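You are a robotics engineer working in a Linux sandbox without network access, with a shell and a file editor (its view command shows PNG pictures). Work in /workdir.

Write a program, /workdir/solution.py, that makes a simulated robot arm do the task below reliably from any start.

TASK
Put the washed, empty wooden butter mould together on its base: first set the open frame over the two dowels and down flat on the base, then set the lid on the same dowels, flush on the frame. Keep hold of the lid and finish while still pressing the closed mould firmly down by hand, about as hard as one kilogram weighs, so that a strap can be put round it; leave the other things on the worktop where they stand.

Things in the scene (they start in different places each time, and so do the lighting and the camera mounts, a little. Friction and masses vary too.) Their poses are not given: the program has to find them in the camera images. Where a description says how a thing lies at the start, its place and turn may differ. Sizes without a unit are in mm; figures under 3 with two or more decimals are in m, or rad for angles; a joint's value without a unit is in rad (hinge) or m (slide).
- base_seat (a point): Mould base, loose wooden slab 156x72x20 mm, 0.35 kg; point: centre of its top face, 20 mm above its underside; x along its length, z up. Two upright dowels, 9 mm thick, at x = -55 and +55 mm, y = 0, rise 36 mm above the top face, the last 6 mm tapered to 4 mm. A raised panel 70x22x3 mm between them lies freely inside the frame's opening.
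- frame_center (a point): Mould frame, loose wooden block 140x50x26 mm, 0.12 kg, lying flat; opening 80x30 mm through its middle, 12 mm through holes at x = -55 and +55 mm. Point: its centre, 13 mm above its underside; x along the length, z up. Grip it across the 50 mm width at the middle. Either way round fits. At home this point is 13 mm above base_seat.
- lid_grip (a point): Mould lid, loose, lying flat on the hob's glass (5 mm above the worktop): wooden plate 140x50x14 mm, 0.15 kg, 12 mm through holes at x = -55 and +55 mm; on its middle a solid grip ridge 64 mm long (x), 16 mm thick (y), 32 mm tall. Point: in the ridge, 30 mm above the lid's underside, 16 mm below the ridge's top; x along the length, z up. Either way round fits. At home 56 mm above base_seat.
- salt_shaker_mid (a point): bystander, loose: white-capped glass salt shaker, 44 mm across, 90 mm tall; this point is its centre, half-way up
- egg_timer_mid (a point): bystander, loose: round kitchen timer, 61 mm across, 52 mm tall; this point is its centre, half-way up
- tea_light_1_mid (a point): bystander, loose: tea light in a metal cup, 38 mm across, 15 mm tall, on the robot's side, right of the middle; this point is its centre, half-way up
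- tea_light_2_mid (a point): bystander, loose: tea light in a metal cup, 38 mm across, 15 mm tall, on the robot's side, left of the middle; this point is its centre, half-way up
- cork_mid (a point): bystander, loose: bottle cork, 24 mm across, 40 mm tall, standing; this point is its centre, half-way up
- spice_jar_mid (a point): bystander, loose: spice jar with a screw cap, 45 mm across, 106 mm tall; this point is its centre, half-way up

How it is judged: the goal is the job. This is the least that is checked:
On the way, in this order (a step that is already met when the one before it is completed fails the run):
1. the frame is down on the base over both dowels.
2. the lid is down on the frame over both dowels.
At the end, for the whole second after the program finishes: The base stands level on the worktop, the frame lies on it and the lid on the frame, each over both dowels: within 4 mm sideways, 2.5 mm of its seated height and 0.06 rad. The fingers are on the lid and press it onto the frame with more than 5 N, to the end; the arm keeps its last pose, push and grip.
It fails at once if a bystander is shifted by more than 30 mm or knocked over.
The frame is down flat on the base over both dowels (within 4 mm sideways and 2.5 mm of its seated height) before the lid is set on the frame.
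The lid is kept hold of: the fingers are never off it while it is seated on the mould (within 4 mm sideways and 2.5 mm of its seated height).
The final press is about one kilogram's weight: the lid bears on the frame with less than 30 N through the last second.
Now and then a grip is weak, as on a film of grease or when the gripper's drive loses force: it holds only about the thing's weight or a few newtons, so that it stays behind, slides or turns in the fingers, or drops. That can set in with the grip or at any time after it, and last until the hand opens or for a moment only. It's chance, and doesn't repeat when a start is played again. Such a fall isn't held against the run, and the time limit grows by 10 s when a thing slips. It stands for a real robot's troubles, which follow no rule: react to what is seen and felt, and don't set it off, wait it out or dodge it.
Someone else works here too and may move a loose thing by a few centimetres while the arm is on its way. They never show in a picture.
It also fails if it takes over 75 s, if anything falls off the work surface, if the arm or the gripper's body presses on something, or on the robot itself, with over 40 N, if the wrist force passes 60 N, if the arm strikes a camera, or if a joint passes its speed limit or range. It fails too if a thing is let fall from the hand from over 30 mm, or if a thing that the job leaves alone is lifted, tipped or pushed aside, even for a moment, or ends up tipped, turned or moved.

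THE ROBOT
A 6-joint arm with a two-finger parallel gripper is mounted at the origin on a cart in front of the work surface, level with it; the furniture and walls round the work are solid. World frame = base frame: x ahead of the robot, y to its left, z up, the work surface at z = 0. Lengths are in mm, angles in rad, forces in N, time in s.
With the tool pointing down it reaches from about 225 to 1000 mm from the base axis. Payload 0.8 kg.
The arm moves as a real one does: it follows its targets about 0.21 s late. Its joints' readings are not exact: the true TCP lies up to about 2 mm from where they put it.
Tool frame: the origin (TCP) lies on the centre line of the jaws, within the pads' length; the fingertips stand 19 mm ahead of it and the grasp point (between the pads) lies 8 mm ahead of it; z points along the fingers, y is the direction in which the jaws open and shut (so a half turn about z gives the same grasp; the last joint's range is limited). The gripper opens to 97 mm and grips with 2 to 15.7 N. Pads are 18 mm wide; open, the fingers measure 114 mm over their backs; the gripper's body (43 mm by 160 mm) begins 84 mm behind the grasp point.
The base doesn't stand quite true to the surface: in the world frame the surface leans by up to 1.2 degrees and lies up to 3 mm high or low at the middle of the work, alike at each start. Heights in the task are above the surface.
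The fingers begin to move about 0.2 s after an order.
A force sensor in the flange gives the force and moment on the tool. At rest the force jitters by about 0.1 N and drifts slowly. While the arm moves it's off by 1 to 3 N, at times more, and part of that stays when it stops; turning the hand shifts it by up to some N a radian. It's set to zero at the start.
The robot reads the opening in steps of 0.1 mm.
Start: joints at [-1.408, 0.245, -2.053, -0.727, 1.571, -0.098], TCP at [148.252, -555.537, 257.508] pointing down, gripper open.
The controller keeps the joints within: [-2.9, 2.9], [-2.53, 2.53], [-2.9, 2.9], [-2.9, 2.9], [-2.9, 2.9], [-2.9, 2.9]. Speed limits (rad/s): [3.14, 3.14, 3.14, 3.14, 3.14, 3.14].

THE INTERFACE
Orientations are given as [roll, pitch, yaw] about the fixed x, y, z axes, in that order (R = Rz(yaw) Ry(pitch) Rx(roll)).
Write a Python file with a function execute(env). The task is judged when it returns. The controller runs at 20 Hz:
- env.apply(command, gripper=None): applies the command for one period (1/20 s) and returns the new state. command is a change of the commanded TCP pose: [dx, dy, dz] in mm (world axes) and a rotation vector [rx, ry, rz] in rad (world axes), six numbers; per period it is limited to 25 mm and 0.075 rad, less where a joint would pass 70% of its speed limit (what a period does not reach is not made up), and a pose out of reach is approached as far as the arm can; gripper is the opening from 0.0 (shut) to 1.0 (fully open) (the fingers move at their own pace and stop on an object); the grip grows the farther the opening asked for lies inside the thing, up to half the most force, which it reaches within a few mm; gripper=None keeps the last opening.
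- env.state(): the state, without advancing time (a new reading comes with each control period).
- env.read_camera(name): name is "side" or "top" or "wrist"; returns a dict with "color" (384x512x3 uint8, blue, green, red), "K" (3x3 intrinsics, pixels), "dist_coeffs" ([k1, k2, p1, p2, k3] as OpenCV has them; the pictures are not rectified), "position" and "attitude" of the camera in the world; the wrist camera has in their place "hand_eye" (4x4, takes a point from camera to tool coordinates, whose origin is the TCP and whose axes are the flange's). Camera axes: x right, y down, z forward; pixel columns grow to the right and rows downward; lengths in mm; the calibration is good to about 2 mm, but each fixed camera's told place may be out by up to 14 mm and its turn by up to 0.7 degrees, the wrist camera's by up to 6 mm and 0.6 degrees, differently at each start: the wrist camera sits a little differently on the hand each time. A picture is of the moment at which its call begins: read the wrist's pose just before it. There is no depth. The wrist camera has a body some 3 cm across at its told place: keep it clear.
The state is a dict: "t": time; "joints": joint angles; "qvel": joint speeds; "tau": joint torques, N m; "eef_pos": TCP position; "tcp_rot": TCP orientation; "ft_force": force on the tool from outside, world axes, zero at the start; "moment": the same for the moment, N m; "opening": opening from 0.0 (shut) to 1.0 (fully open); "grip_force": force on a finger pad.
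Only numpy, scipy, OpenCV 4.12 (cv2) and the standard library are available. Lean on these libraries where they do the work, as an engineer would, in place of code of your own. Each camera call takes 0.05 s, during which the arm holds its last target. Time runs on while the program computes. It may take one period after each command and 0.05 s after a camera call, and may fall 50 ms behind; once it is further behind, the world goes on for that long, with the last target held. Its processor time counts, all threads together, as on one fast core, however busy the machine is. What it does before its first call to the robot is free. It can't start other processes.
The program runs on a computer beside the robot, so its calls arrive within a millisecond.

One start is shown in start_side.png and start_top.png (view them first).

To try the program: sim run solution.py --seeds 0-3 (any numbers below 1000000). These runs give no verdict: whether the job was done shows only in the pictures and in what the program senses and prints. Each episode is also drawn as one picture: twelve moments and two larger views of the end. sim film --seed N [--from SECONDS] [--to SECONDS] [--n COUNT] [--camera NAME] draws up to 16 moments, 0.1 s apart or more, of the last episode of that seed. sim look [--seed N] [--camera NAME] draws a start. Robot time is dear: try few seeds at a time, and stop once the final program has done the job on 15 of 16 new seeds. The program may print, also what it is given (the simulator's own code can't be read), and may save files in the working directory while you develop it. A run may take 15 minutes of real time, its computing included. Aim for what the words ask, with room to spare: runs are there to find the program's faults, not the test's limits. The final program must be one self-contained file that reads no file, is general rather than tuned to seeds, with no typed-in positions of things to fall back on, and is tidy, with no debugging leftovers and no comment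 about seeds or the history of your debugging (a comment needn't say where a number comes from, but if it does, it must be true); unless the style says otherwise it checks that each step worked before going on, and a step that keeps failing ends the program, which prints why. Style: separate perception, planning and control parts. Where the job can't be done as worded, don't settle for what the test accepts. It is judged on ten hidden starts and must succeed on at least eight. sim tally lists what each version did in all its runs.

View /workdir/start_side.png

View /workdir/start_top.png

```bash
cd /workdir; ls -la; sim --help; nproc; python3 -V
```

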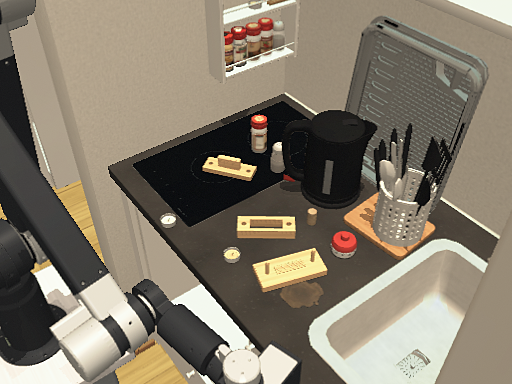

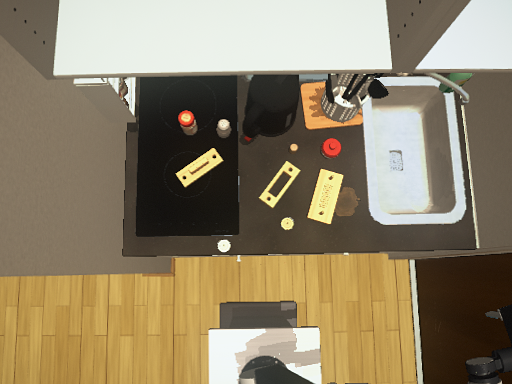

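```text
total 544
drwxr-xr-x  3 agent agent   4096 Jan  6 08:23 .
drwxr-xr-x 23 root  root    4096 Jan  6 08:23 ..
drwxr-xr-x  2 agent agent   4096 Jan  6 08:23 pics
-rw-r--r--  1 agent agent 305066 Jan  1  1970 start_side.png
-rw-r--r--  1 agent agent 237102 Jan  1  1970 start_top.png
usage: sim [-h] {run,look,film,tally} ...

positional arguments:
  {run,look,film,tally}

options:
  -h, --help            show this help message and exit
4
Python 3.13.15
```

```bash
cd /workdir; sim run --help; sim look --help; sim film --help; sim tally; for s in 0 1 2 3 4 5; do sim look --seed $s; done; ls pics
```

```text
usage: sim run [-h] [--seeds SEEDS] [--film] program

positional arguments:
  program

options:
  -h, --help     show this help message and exit
  --seeds SEEDS
  --film
usage: sim look [-h] [--seed SEED] [--camera CAMERA]

options:
  -h, --help       show this help message and exit
  --seed SEED
  --camera CAMERA
usage: sim film [-h] [--seed SEED] [--from START] [--to STOP] [--n N]
                [--camera CAMERA]

options:
  -h, --help       show this help message and exit
  --seed SEED
  --from START
  --to STOP
  --n N
  --camera CAMERA
no runs yet
picture: /workdir/pics/look_1.png
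picture: /workdir/pics/look_2.png
picture: /workdir/pics/look_3.png
picture: /workdir/pics/look_4.png
picture: /workdir/pics/look_5.png
picture: /workdir/pics/look_6.png
look_1.png
look_2.png
look_3.png
look_4.png
look_5.png
look_6.png
```

```bash
cd /workdir; python3 -c "
import cv2,numpy as np
ims=[cv2.imread(f'pics/look_{i}.png') for i in range(1,7)]
print([i.shape for i in ims])
cv2.imwrite('m.png',np.vstack(ims[:3]));cv2.imwrite('m2.png',np.vstack(ims[3:]))"
```

View /workdir/m.png

View /workdir/m2.png

```text
[(384, 512, 3), (384, 512, 3), (384, 512, 3), (384, 512, 3), (384, 512, 3), (384, 512, 3)]
```

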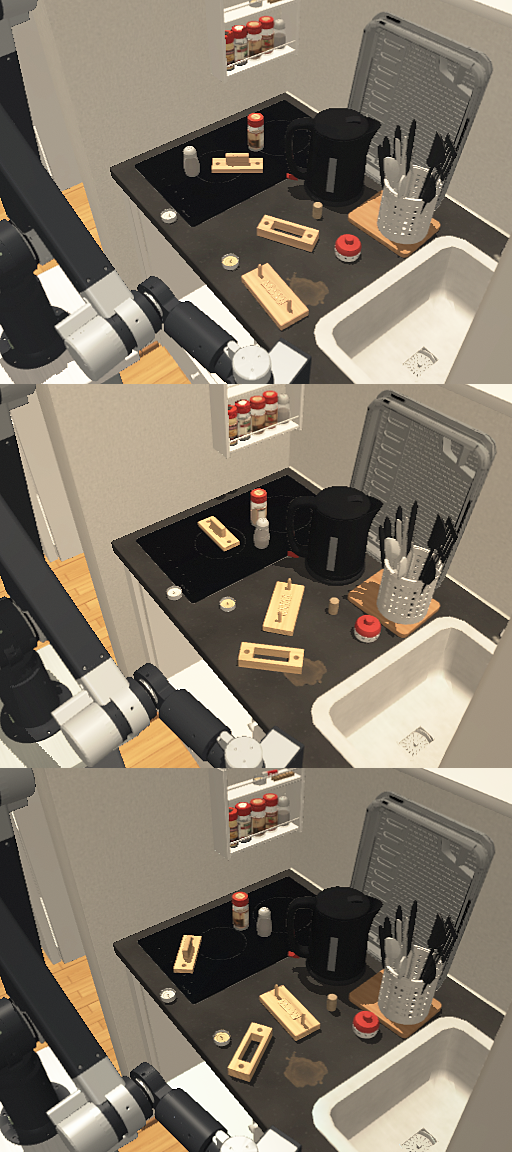

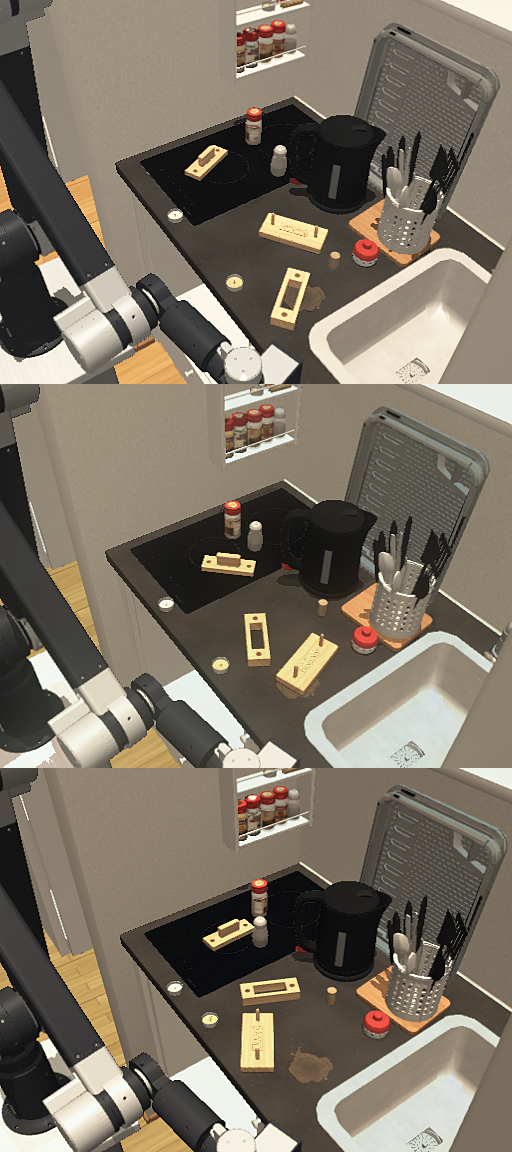

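```bash
cd /workdir; mkdir -p d; cat > p0.py <<'E'
import numpy as np, cv2, pickle
def execute(env):
    np.set_printoptions(precision=4,suppress=True)
    print(env.state())
    out={}
    for n in ("side","top","wrist"):
        c=env.read_camera(n); out[n]=c
        print(n,{k:v for k,v in c.items() if k!='color'})
        cv2.imwrite(f'd/p0_{n}.png',c['color'])
    pickle.dump(out,open('d/p0.pkl','wb'))
    print([a for a in dir(env) if not a.startswith('_')])
E
sim run p0.py --seeds 0; for s in 0 1 2 3 4 5 6 7 8 9 10 11; do sim look --seed $s --camera top; done; ls pics d
```

```text
seed 0: ran (1.45 s)
  peaks (forces smoothed over 0.04 s; joint_speed as a share of its limit): {'wrist_N': 0.01, 'joint_speed': 0.0}
  printed:
    {'t': 0.0, 'joints': array([-1.4084,  0.2458, -2.0532, -0.7262,  1.5708, -0.0984]), 'qvel': array([ 0.0006, -0.0004, -0.0011, -0.0004, -0.0005, -0.    ]), 'tau': array([ -0.0126, -18.227 ,  10.1416,  -1.503 ,   0.0003,   0.003 ]), 'eef_pos': array([ 148.1758, -555.0827,  256.746 ]), 'tcp_rot': array([-3.1414,  0.002 , -1.31  ]), 'ft_force': array([0., 0., 0.]), 'moment': array([-0.0001, -0.0012,  0.0007]), 'grip_force': 0.0, 'opening': 0.9995443247721624}
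    side {'K': array([[537.9986,   0.    , 253.2175],
           [  0.    , 537.9986, 192.4783],
           [  0.    ,   0.    ,   1.    ]]), 'dist_coeffs': array([-0.0221,  0.    ,  0.    ,  0.    ,  0.    ]), 'position': array([  -4.3204, -783.4773,  936.2587]), 'attitude': array([-2.2973,  0.0345, -0.647 ])}
    top {'K': array([[460.4063,   0.    , 247.8272],
           [  0.    , 460.4063, 181.5998],
           [  0.    ,   0.    ,   1.    ]]), 'dist_coeffs': array([-0.0608,  0.    ,  0.    ,  0.    ,  0.    ]), 'position': array([ 347.0601,   29.0533, 1366.1941]), 'attitude': array([-2.9565,  0.0098, -1.5739])}
    wrist {'K': array([[344.6576,   0.    , 256.1015],
           [  0.    , 344.6576, 193.1746],
           [  0.    ,   0.    ,   1.    ]]), 'dist_coeffs': array([0.0233, 0.    , 0.    , 0.    , 0.    ]), 'hand_eye': array([[  -0.0008,   -0.9512,   -0.3085,   84.4231],
           [   1.    ,   -0.0003,   -0.0016,  -12.5277],
           [   0.0015,   -0.3085,    0.9512, -134.3041],
           [   0.    ,    0.    ,    0.    ,    1.    ]])}
    ['IKError', 'apply', 'read_camera', 'state']
1 run
picture: /workdir/pics/look_7.png
picture: /workdir/pics/look_8.png
picture: /workdir/pics/look_9.png
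picture: /workdir/pics/look_10.png
picture: /workdir/pics/look_11.png
picture: /workdir/pics/look_12.png
picture: /workdir/pics/look_13.png
picture: /workdir/pics/look_14.png
picture: /workdir/pics/look_15.png
picture: /workdir/pics/look_16.png
picture: /workdir/pics/look_17.png
picture: /workdir/pics/look_18.png
d:
p0.pkl
p0_side.png
p0_top.png
p0_wrist.png

pics:
look_1.png
look_10.png
look_11.png
look_12.png
look_13.png
look_14.png
look_15.png
look_16.png
look_17.png
look_18.png
look_2.png
look_3.png
look_4.png
look_5.png
look_6.png
look_7.png
look_8.png
look_9.png
```

```bash
cd /workdir; python3 -c "
import cv2,numpy as np
ims=[cv2.resize(cv2.imread(f'pics/look_{i}.png')[50:280,100:420],None,fx=1.5,fy=1.5,interpolation=cv2.INTER_CUBIC) for i in range(7,19)]
cv2.imwrite('m.png',np.vstack([np.hstack(ims[i:i+3]) for i in range(0,12,3)]))"
```

View /workdir/m.png

View /workdir/d/p0_wrist.png

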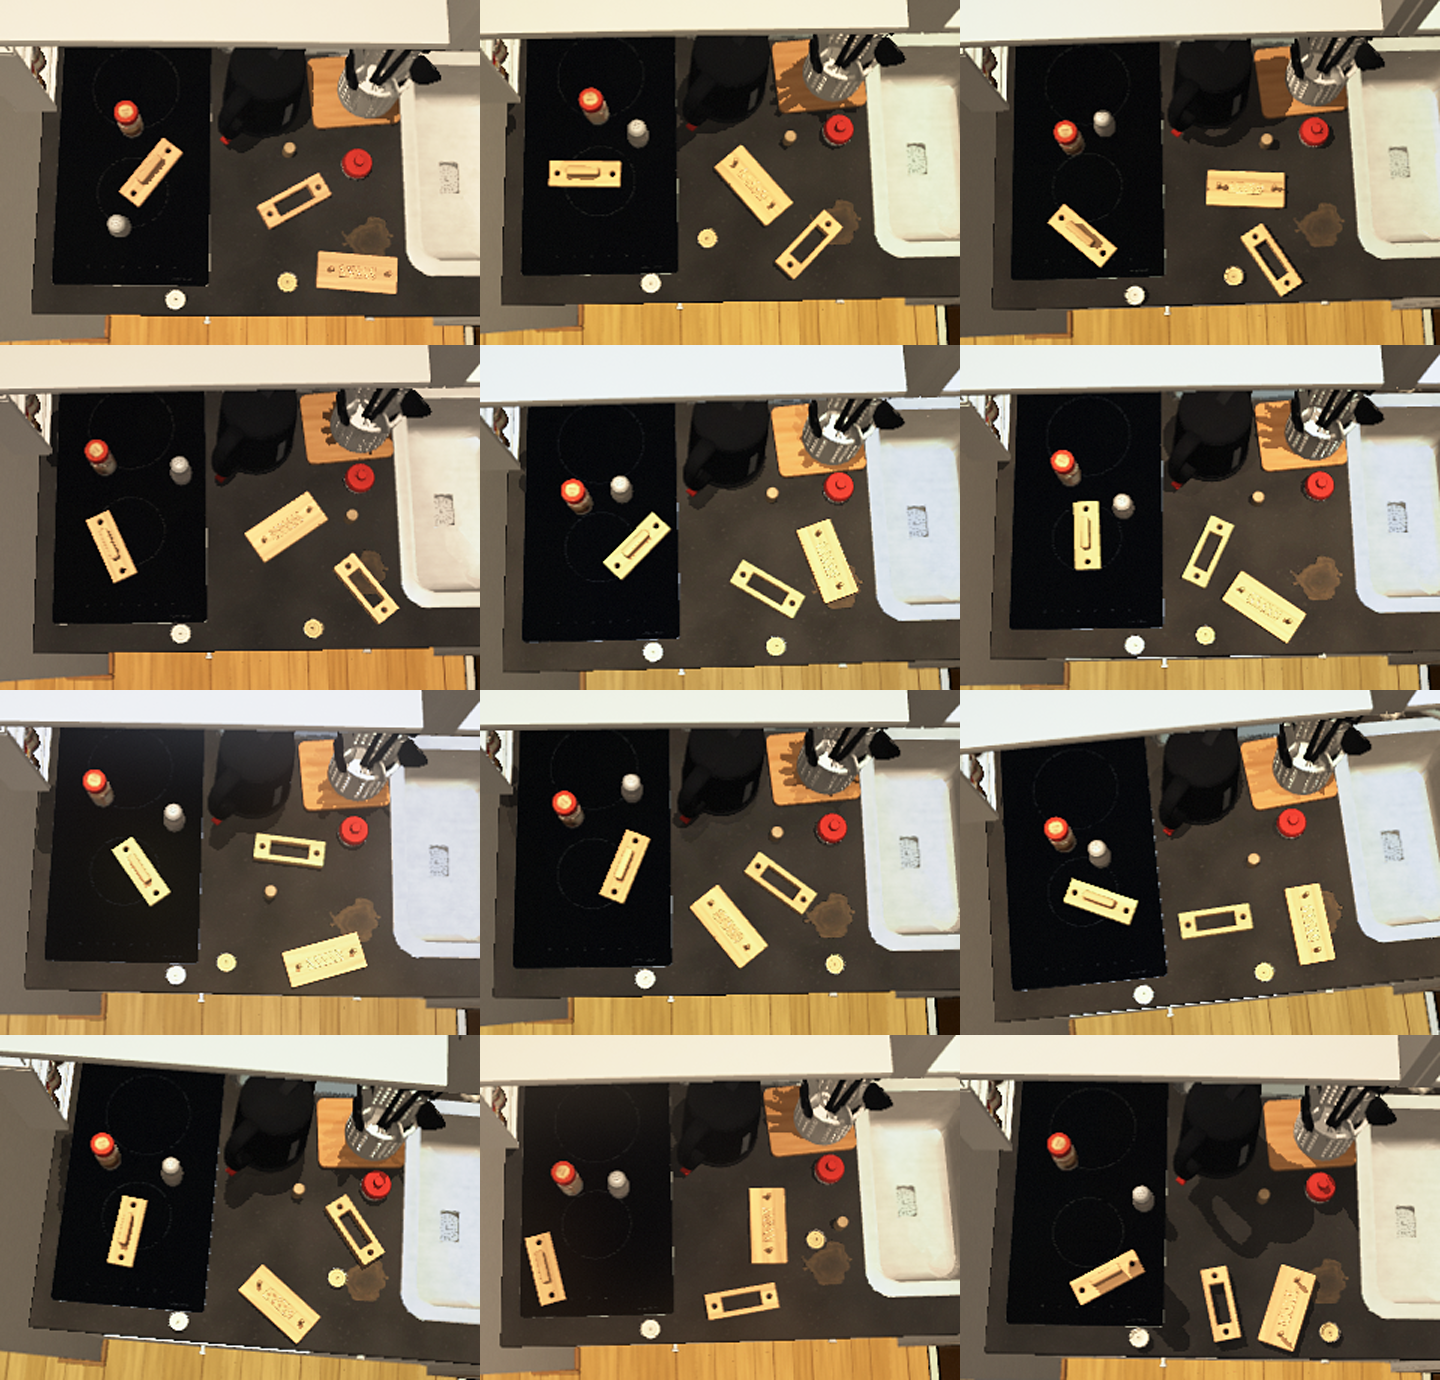

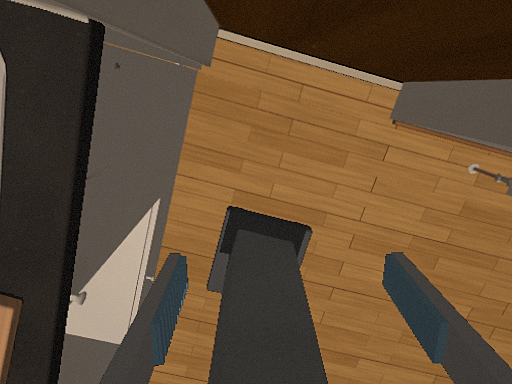

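```bash
cd /workdir; cat > g.py <<'E'
import pickle,cv2,numpy as np
from scipy.spatial.transform import Rotation as Ro
o=pickle.load(open('d/p0.pkl','rb'))
def proj(c,P):
    R=Ro.from_euler('xyz',c['attitude']).as_matrix()
    return cv2.projectPoints((P-c['position'])@R,np.zeros(3),np.zeros(3),c['K'],c['dist_coeffs'])[0].reshape(-1,2)
xs=np.arange(1000,200,-1.);ys=np.arange(600,-600,-1.)
X,Y=np.meshgrid(xs,ys,indexing='ij')
outs=[]
for n in('top','side'):
    uv=proj(o[n],np.stack([X,Y,0*X],-1).reshape(-1,3)).reshape(*X.shape,2).astype('f4')
    im=cv2.remap(o[n]['color'],uv,None,cv2.INTER_CUBIC)
    im=(255*(im/255.)**.7).astype('u1')
    for x in range(300,1000,100): cv2.line(im,(0,1000-x),(1199,1000-x),(0,160,0),1);cv2.putText(im,str(x),(0,1000-x),0,.5,(0,255,255))
    for y in range(-500,600,100): cv2.line(im,(600-y,0),(600-y,799),(0,160,0),1);cv2.putText(im,str(y),(600-y,790),0,.5,(0,255,255))
    outs.append(im)
cv2.imwrite('m.png',np.vstack(outs))
cv2.imwrite('m2.png',cv2.resize(o['wrist']['color'][220:],None,fx=3,fy=3,interpolation=cv2.INTER_NEAREST)*2)
E
python3 g.py
```

View /workdir/m.png

View /workdir/m2.png

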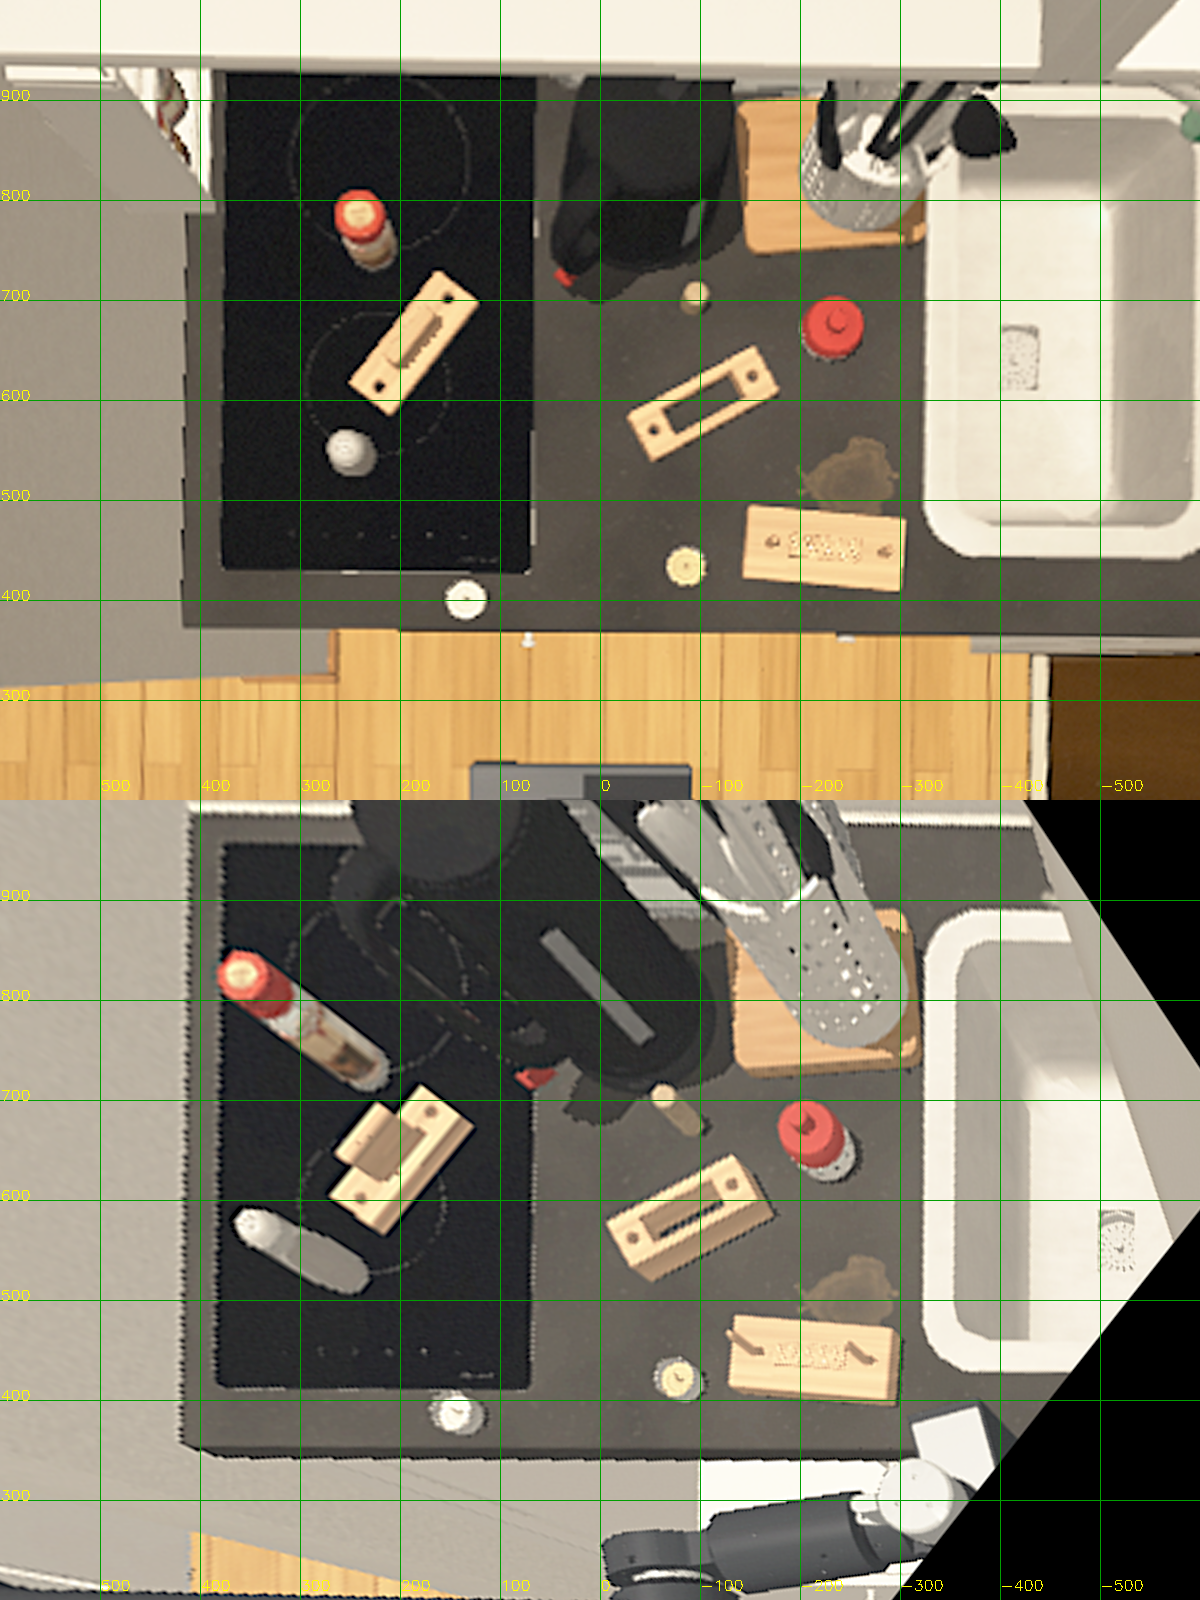

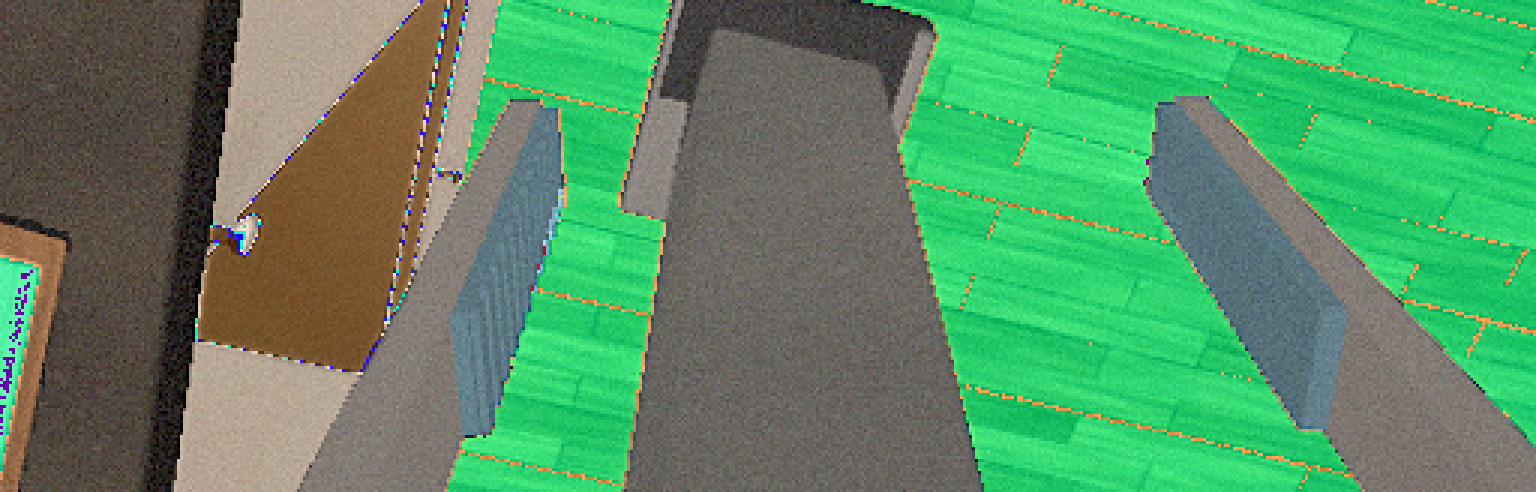

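```bash
cd /workdir; cat > p1.py <<'E'
import numpy as np, cv2, pickle, time
from scipy.spatial.transform import Rotation as Ro
def proj(c,P):
    R=Ro.from_euler('xyz',c['attitude']).as_matrix()
    Q=(P-c['position'])@R; x=Q[:,:2]/Q[:,2:]; r=(x*x).sum(1,keepdims=True)
    return x*(1+c['dist_coeffs'][0]*r)*c['K'][0,0]+c['K'][:2,2]
S=3.
def detect(c):
    xs=np.arange(280,920,S);ys=np.arange(-480,480,S)
    X,Y=np.meshgrid(xs,ys)
    uv=proj(c,np.stack([X,Y,0*X+22],-1).reshape(-1,3)).reshape(*X.shape,2).astype('f4')
    im=cv2.remap(c['color'],uv,None,cv2.INTER_LINEAR).astype('f4')
    w=np.clip((im[...,2]-im[...,0]-25)/40,0,1)
    g=np.arange(-32,33)*S;gx,gy=np.meshgrid(g,g)
    out={}
    for n,(a,b) in dict(base=(78,36),frame=(70,25),lid=(70,25)).items():
        best=(-9,)
        for yaw in np.arange(0,np.pi,np.pi/30):
            u=abs(gx*np.cos(yaw)+gy*np.sin(yaw));v=abs(-gx*np.sin(yaw)+gy*np.cos(yaw))
            ins=(u<a)&(v<b); ring=(u<a+12)&(v<b+12)&~((u<a+3)&(v<b+3))
            if n=='frame':
                o=(u<40)&(v<15); ins&=~o; ring|=(u<34)&(v<10)
            T=(ins/ins.sum()-ring/ring.sum()).astype('f4')
            r=cv2.matchTemplate(w,T,cv2.TM_CCORR);_,m,_,l=cv2.minMaxLoc(r)
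            if m>best[0]:best=(m,xs[l[0]+32],ys[l[1]+32],yaw)
        out[n]=best
        _,x,y,yaw=best
        w[(abs((X-x)*np.cos(yaw)+(Y-y)*np.sin(yaw))<a)&(abs(-(X-x)*np.sin(yaw)+(Y-y)*np.cos(yaw))<b)]=0
    return out
def execute(env):
    np.set_printoptions(precision=3,suppress=True)
    log=[];shots=[]
    s=env.state(); cmd=[s['eef_pos'].copy(),Ro.from_euler('xyz',s['tcp_rot'])]
    def step(d,g=None):
        s=env.apply(d,g); log.append((s,cmd[0].copy(),cmd[1].as_rotvec())); return s
    def shot(tag,n='wrist'):
        s=env.state();c=env.read_camera(n);shots.append((tag,s,c));return c
    def move(p,yaw,g=None,wait=12):
        R=Ro.from_euler('xyz',[np.pi,0,yaw]);dp=np.array(p)-cmd[0];dr=(R*cmd[1].inv()).as_rotvec()
        n=int(max(np.linalg.norm(dp)/11,np.linalg.norm(dr)/.04,8))
        u=np.linspace(0,1,n+1);u=np.diff(u*u*(3-2*u))
        for k in u:
            cmd[0]=cmd[0]+dp*k;cmd[1]=Ro.from_rotvec(dr*k)*cmd[1]
            step(np.r_[dp*k,dr*k],g)
        for k in range(wait): s=step(np.zeros(6))
        print(round(s['t'],2),s['eef_pos']-p,(Ro.from_euler('xyz',s['tcp_rot'])*R.inv()).as_rotvec(),s['joints'],s['ft_force'])
    shot('start');c=shot('top','top');shot('side','side')
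    d=detect(c);print(d,env.state()['t'])
    move([420,-300,250],-.6,wait=0)
    for n in('base','frame','lid'):
        _,x,y,yaw=d[n]
        yaw=(yaw+np.pi/2)%np.pi-np.pi/2
        move([x,y,190],yaw);shot(n)
        move([x,y,125],yaw);shot(n)
        if n!='lid':
            move([x,y,90],yaw);shot(n)
        if n=='base':
            move([x,y,150],yaw,wait=0)
            for dy in(-1.2,-2.2,0,1.2,2.2):
                if abs(yaw+dy-np.arctan2(y,x))<2.6: move([x,y,150],yaw+dy);shot(n)
            move([x,y,190],yaw+1,wait=0)
        move([x,y,190],yaw,wait=0)
    pickle.dump((log,shots,d),open('d/p1.pkl','wb'))
E
python3 - <<'E'
import pickle,cv2,time,p1,numpy as np
c=pickle.load(open('d/p0.pkl','rb'))['top']
for i in range(7,19):
    c['color']=cv2.imread(f'pics/look_{i}.png');t=time.time();d=p1.detect(c);print({k:np.round(v,2).tolist() for k,v in d.items()},round(time.time()-t,2))
E
sim run p1.py --seeds 0
```

```text
{'base': [0.95, 451.0, -219.0, 1.47], 'frame': [0.96, 592.0, -99.0, 2.09], 'lid': [0.94, 652.0, 183.0, 2.51]} 0.07
{'base': [0.98, 625.0, -60.0, 0.73], 'frame': [0.88, 505.0, -165.0, 2.41], 'lid': [0.99, 649.0, 276.0, 1.57]} 0.06
{'base': [0.98, 616.0, -84.0, 1.57], 'frame': [0.92, 475.0, -132.0, 0.63], 'lid': [0.96, 526.0, 240.0, 0.84]} 0.06
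{'base': [0.97, 631.0, -84.0, 2.2], 'frame': [0.86, 508.0, -237.0, 0.63], 'lid': [0.97, 592.0, 261.0, 0.42]} 0.06
{'base': [0.83, 562.0, -204.0, 0.31], 'frame': [0.95, 508.0, -84.0, 1.05], 'lid': [0.97, 595.0, 171.0, 2.41]} 0.06
{'base': [0.98, 472.0, -117.0, 0.94], 'frame': [0.97, 580.0, -9.0, 2.72], 'lid': [0.95, 616.0, 231.0, 0.1]} 0.06
{'base': [0.84, 457.0, -156.0, 1.88], 'frame': [0.92, 676.0, -93.0, 1.47], 'lid': [0.97, 634.0, 204.0, 0.63]} 0.06
{'base': [0.96, 523.0, -9.0, 0.63], 'frame': [0.93, 607.0, -114.0, 0.94], 'lid': [0.91, 646.0, 195.0, 2.83]} 0.06
{'base': [0.86, 526.0, -207.0, 0.21], 'frame': [0.96, 532.0, -24.0, 1.68], 'lid': [0.96, 574.0, 204.0, 1.26]} 0.06
{'base': [0.98, 460.0, -69.0, 0.84], 'frame': [0.88, 604.0, -222.0, 0.52], 'lid': [0.98, 604.0, 231.0, 2.93]} 0.06
{'base': [0.99, 613.0, -90.0, 0.0], 'frame': [0.96, 463.0, -36.0, 1.78], 'lid': [0.95, 529.0, 351.0, 0.31]} 0.05
{'base': [0.97, 451.0, -162.0, 2.83], 'frame': [0.95, 460.0, -33.0, 0.21], 'lid': [0.97, 511.0, 189.0, 2.09]} 0.06
seed 0: stopped at 1.80 s: the program stopped with an error, or used up its computing time (1.8 s)
  peaks (forces smoothed over 0.04 s; joint_speed as a share of its limit): {'wrist_N': 0.62, 'joint_speed': 0.2}
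  printed:
    Traceback (most recent call last):
      File "/workdir/p1.py", line 49, in execute
        move([420,-300,250],-.6,wait=0)
        ~~~~^^^^^^^^^^^^^^^^^^^^^^^^^^^
      File "/workdir/p1.py", line 46, in move
        print(round(s['t'],2),s['eef_pos']-p,(Ro.from_euler('xyz',s['tcp_rot'])*R.inv()).as_rotvec(),s['joints'],s['ft_force'])
                    ^
    UnboundLocalError: cannot access local variable 's' where it is not associated with a value
    {'base': (0.952117383480072, np.float64(451.0), np.float64(-219.0), np.float64(1.4660765716752366)), 'frame': (0.9599599838256836, np.float64(592.0), np.float64(-99.0), np.float64(2.0943951023931953)), 'lid': (0.9424687623977661, np.float64(652.0), np.float64(183.0), np.float64(2.5132741228718345))} 0.15
seed 0 drawn, picture: /workdir/pics/film_2_0.png
1 run
```

```bash
cd /workdir; sed -i "s/        print(round(s\['t'\],2)/        s=env.state();print(round(s['t'],2)/" p1.py; sim run p1.py --seeds 0; python3 - <<'E'
import pickle,cv2,numpy as np
log,shots,d=pickle.load(open('d/p1.pkl','rb'))
ims=[c['color'] for t,s,c in shots[3:]]
while len(ims)%3: ims.append(ims[0]*0)
cv2.imwrite('m.png',np.vstack([np.hstack(ims[i:i+3]) for i in range(0,len(ims),3)]))
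E
```

View /workdir/m.png

```text
seed 0: ran (28.45 s)
  peaks (forces smoothed over 0.04 s; joint_speed as a share of its limit): {'wrist_N': 1.06, 'joint_speed': 0.43}
  printed:
    {'base': (0.952117383480072, np.float64(451.0), np.float64(-219.0), np.float64(1.4660765716752366)), 'frame': (0.9599599838256836, np.float64(592.0), np.float64(-99.0), np.float64(2.0943951023931953)), 'lid': (0.9424687623977661, np.float64(652.0), np.float64(183.0), np.float64(2.5132741228718345))} 0.15
    1.8 [-17.162 -11.284   2.658] [-0.002 -0.002 -0.035] [-0.769  0.136 -2.213 -0.782  1.571 -0.135] [-5.824 -0.2   -0.687]
    4.95 [ 0.286 -0.659  1.004] [ 0.002 -0.001 -0.   ] [-0.566  0.249 -2.294 -0.972  1.573 -2.032] [ -5.709 -14.089  -0.472]
    6.0 [ 0.28  -0.53   1.426] [ 0.001 -0.001  0.   ] [-0.566  0.407 -2.341 -1.177  1.573 -2.032] [ -5.146 -13.98    0.043]
    7.05 [ 0.196 -0.478  1.102] [ 0.002 -0.001  0.   ] [-0.566  0.502 -2.355 -1.285  1.573 -2.032] [ -6.083 -13.931  -0.145]
    7.5 [ -4.883   2.75  -35.422] [0.011 0.015 0.   ] [-0.566  0.428 -2.351 -1.19   1.573 -2.032] [ -5.866 -13.59    0.002]
    9.6 [-0.167 -0.165  0.429] [ 0.002 -0.001  0.   ] [-0.566  0.344 -2.328 -1.102  1.573 -0.833] [-9.235 -6.403 -0.329]
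    11.5 [ 0.18  -0.336  0.82 ] [-0.001 -0.002  0.001] [-0.565  0.344 -2.328 -1.103  1.57   0.168] [-5.369 -0.216 -0.991]
    14.9 [ 0.404 -0.023  0.702] [ 0.002 -0.     0.001] [-0.565  0.344 -2.326 -1.099  1.572 -2.032] [ -5.93  -14.508  -0.548]
    16.2 [ 8.684 13.5   -2.456] [-0.006  0.004 -0.122] [-0.53   0.259 -2.293 -0.98   1.564 -2.874] [  0.521 -15.836  -0.786]
    17.45 [18.477 32.445  0.618] [-0.003  0.021  0.045] [-0.485  0.255 -2.276 -0.943  1.558 -1.996] [ -6.295 -15.25   -0.766]
    21.15 [18.325 31.646  0.957] [ 0.012 -0.016 -0.051] [-0.207  0.416 -2.028 -0.887  1.586  0.892] [-1.862  0.479  0.09 ]
    22.2 [18.899 31.619  1.695] [ 0.012 -0.017 -0.051] [-0.206  0.537 -2.064 -1.045  1.585  0.892] [-1.803  0.501 -0.065]
    23.25 [18.542 31.622  1.177] [ 0.011 -0.017 -0.051] [-0.206  0.609 -2.075 -1.127  1.585  0.892] [-1.881  0.185  0.271]
    23.75 [ 13.234  32.74  -50.874] [ 0.015  0.002 -0.051] [-0.206  0.504 -2.063 -0.991  1.585  0.892] [-2.903  1.159  0.375]
    25.65 [18.335 31.149  0.887] [ 0.017 -0.01  -0.052] [ 0.225  0.549 -1.787 -0.779  1.585  0.906] [-4.838 -0.683  0.317]
    26.7 [18.8   31.742  1.694] [ 0.018 -0.011 -0.051] [ 0.226  0.649 -1.82  -0.913  1.585  0.905] [-5.371 -0.42  -0.125]
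    27.15 [ 13.763  30.58  -39.83 ] [ 0.013  0.006 -0.051] [ 0.226  0.605 -1.813 -0.845  1.585  0.905] [-4.449 -1.314 -0.144]
seed 0 drawn, picture: /workdir/pics/film_3_0.png
1 run
```

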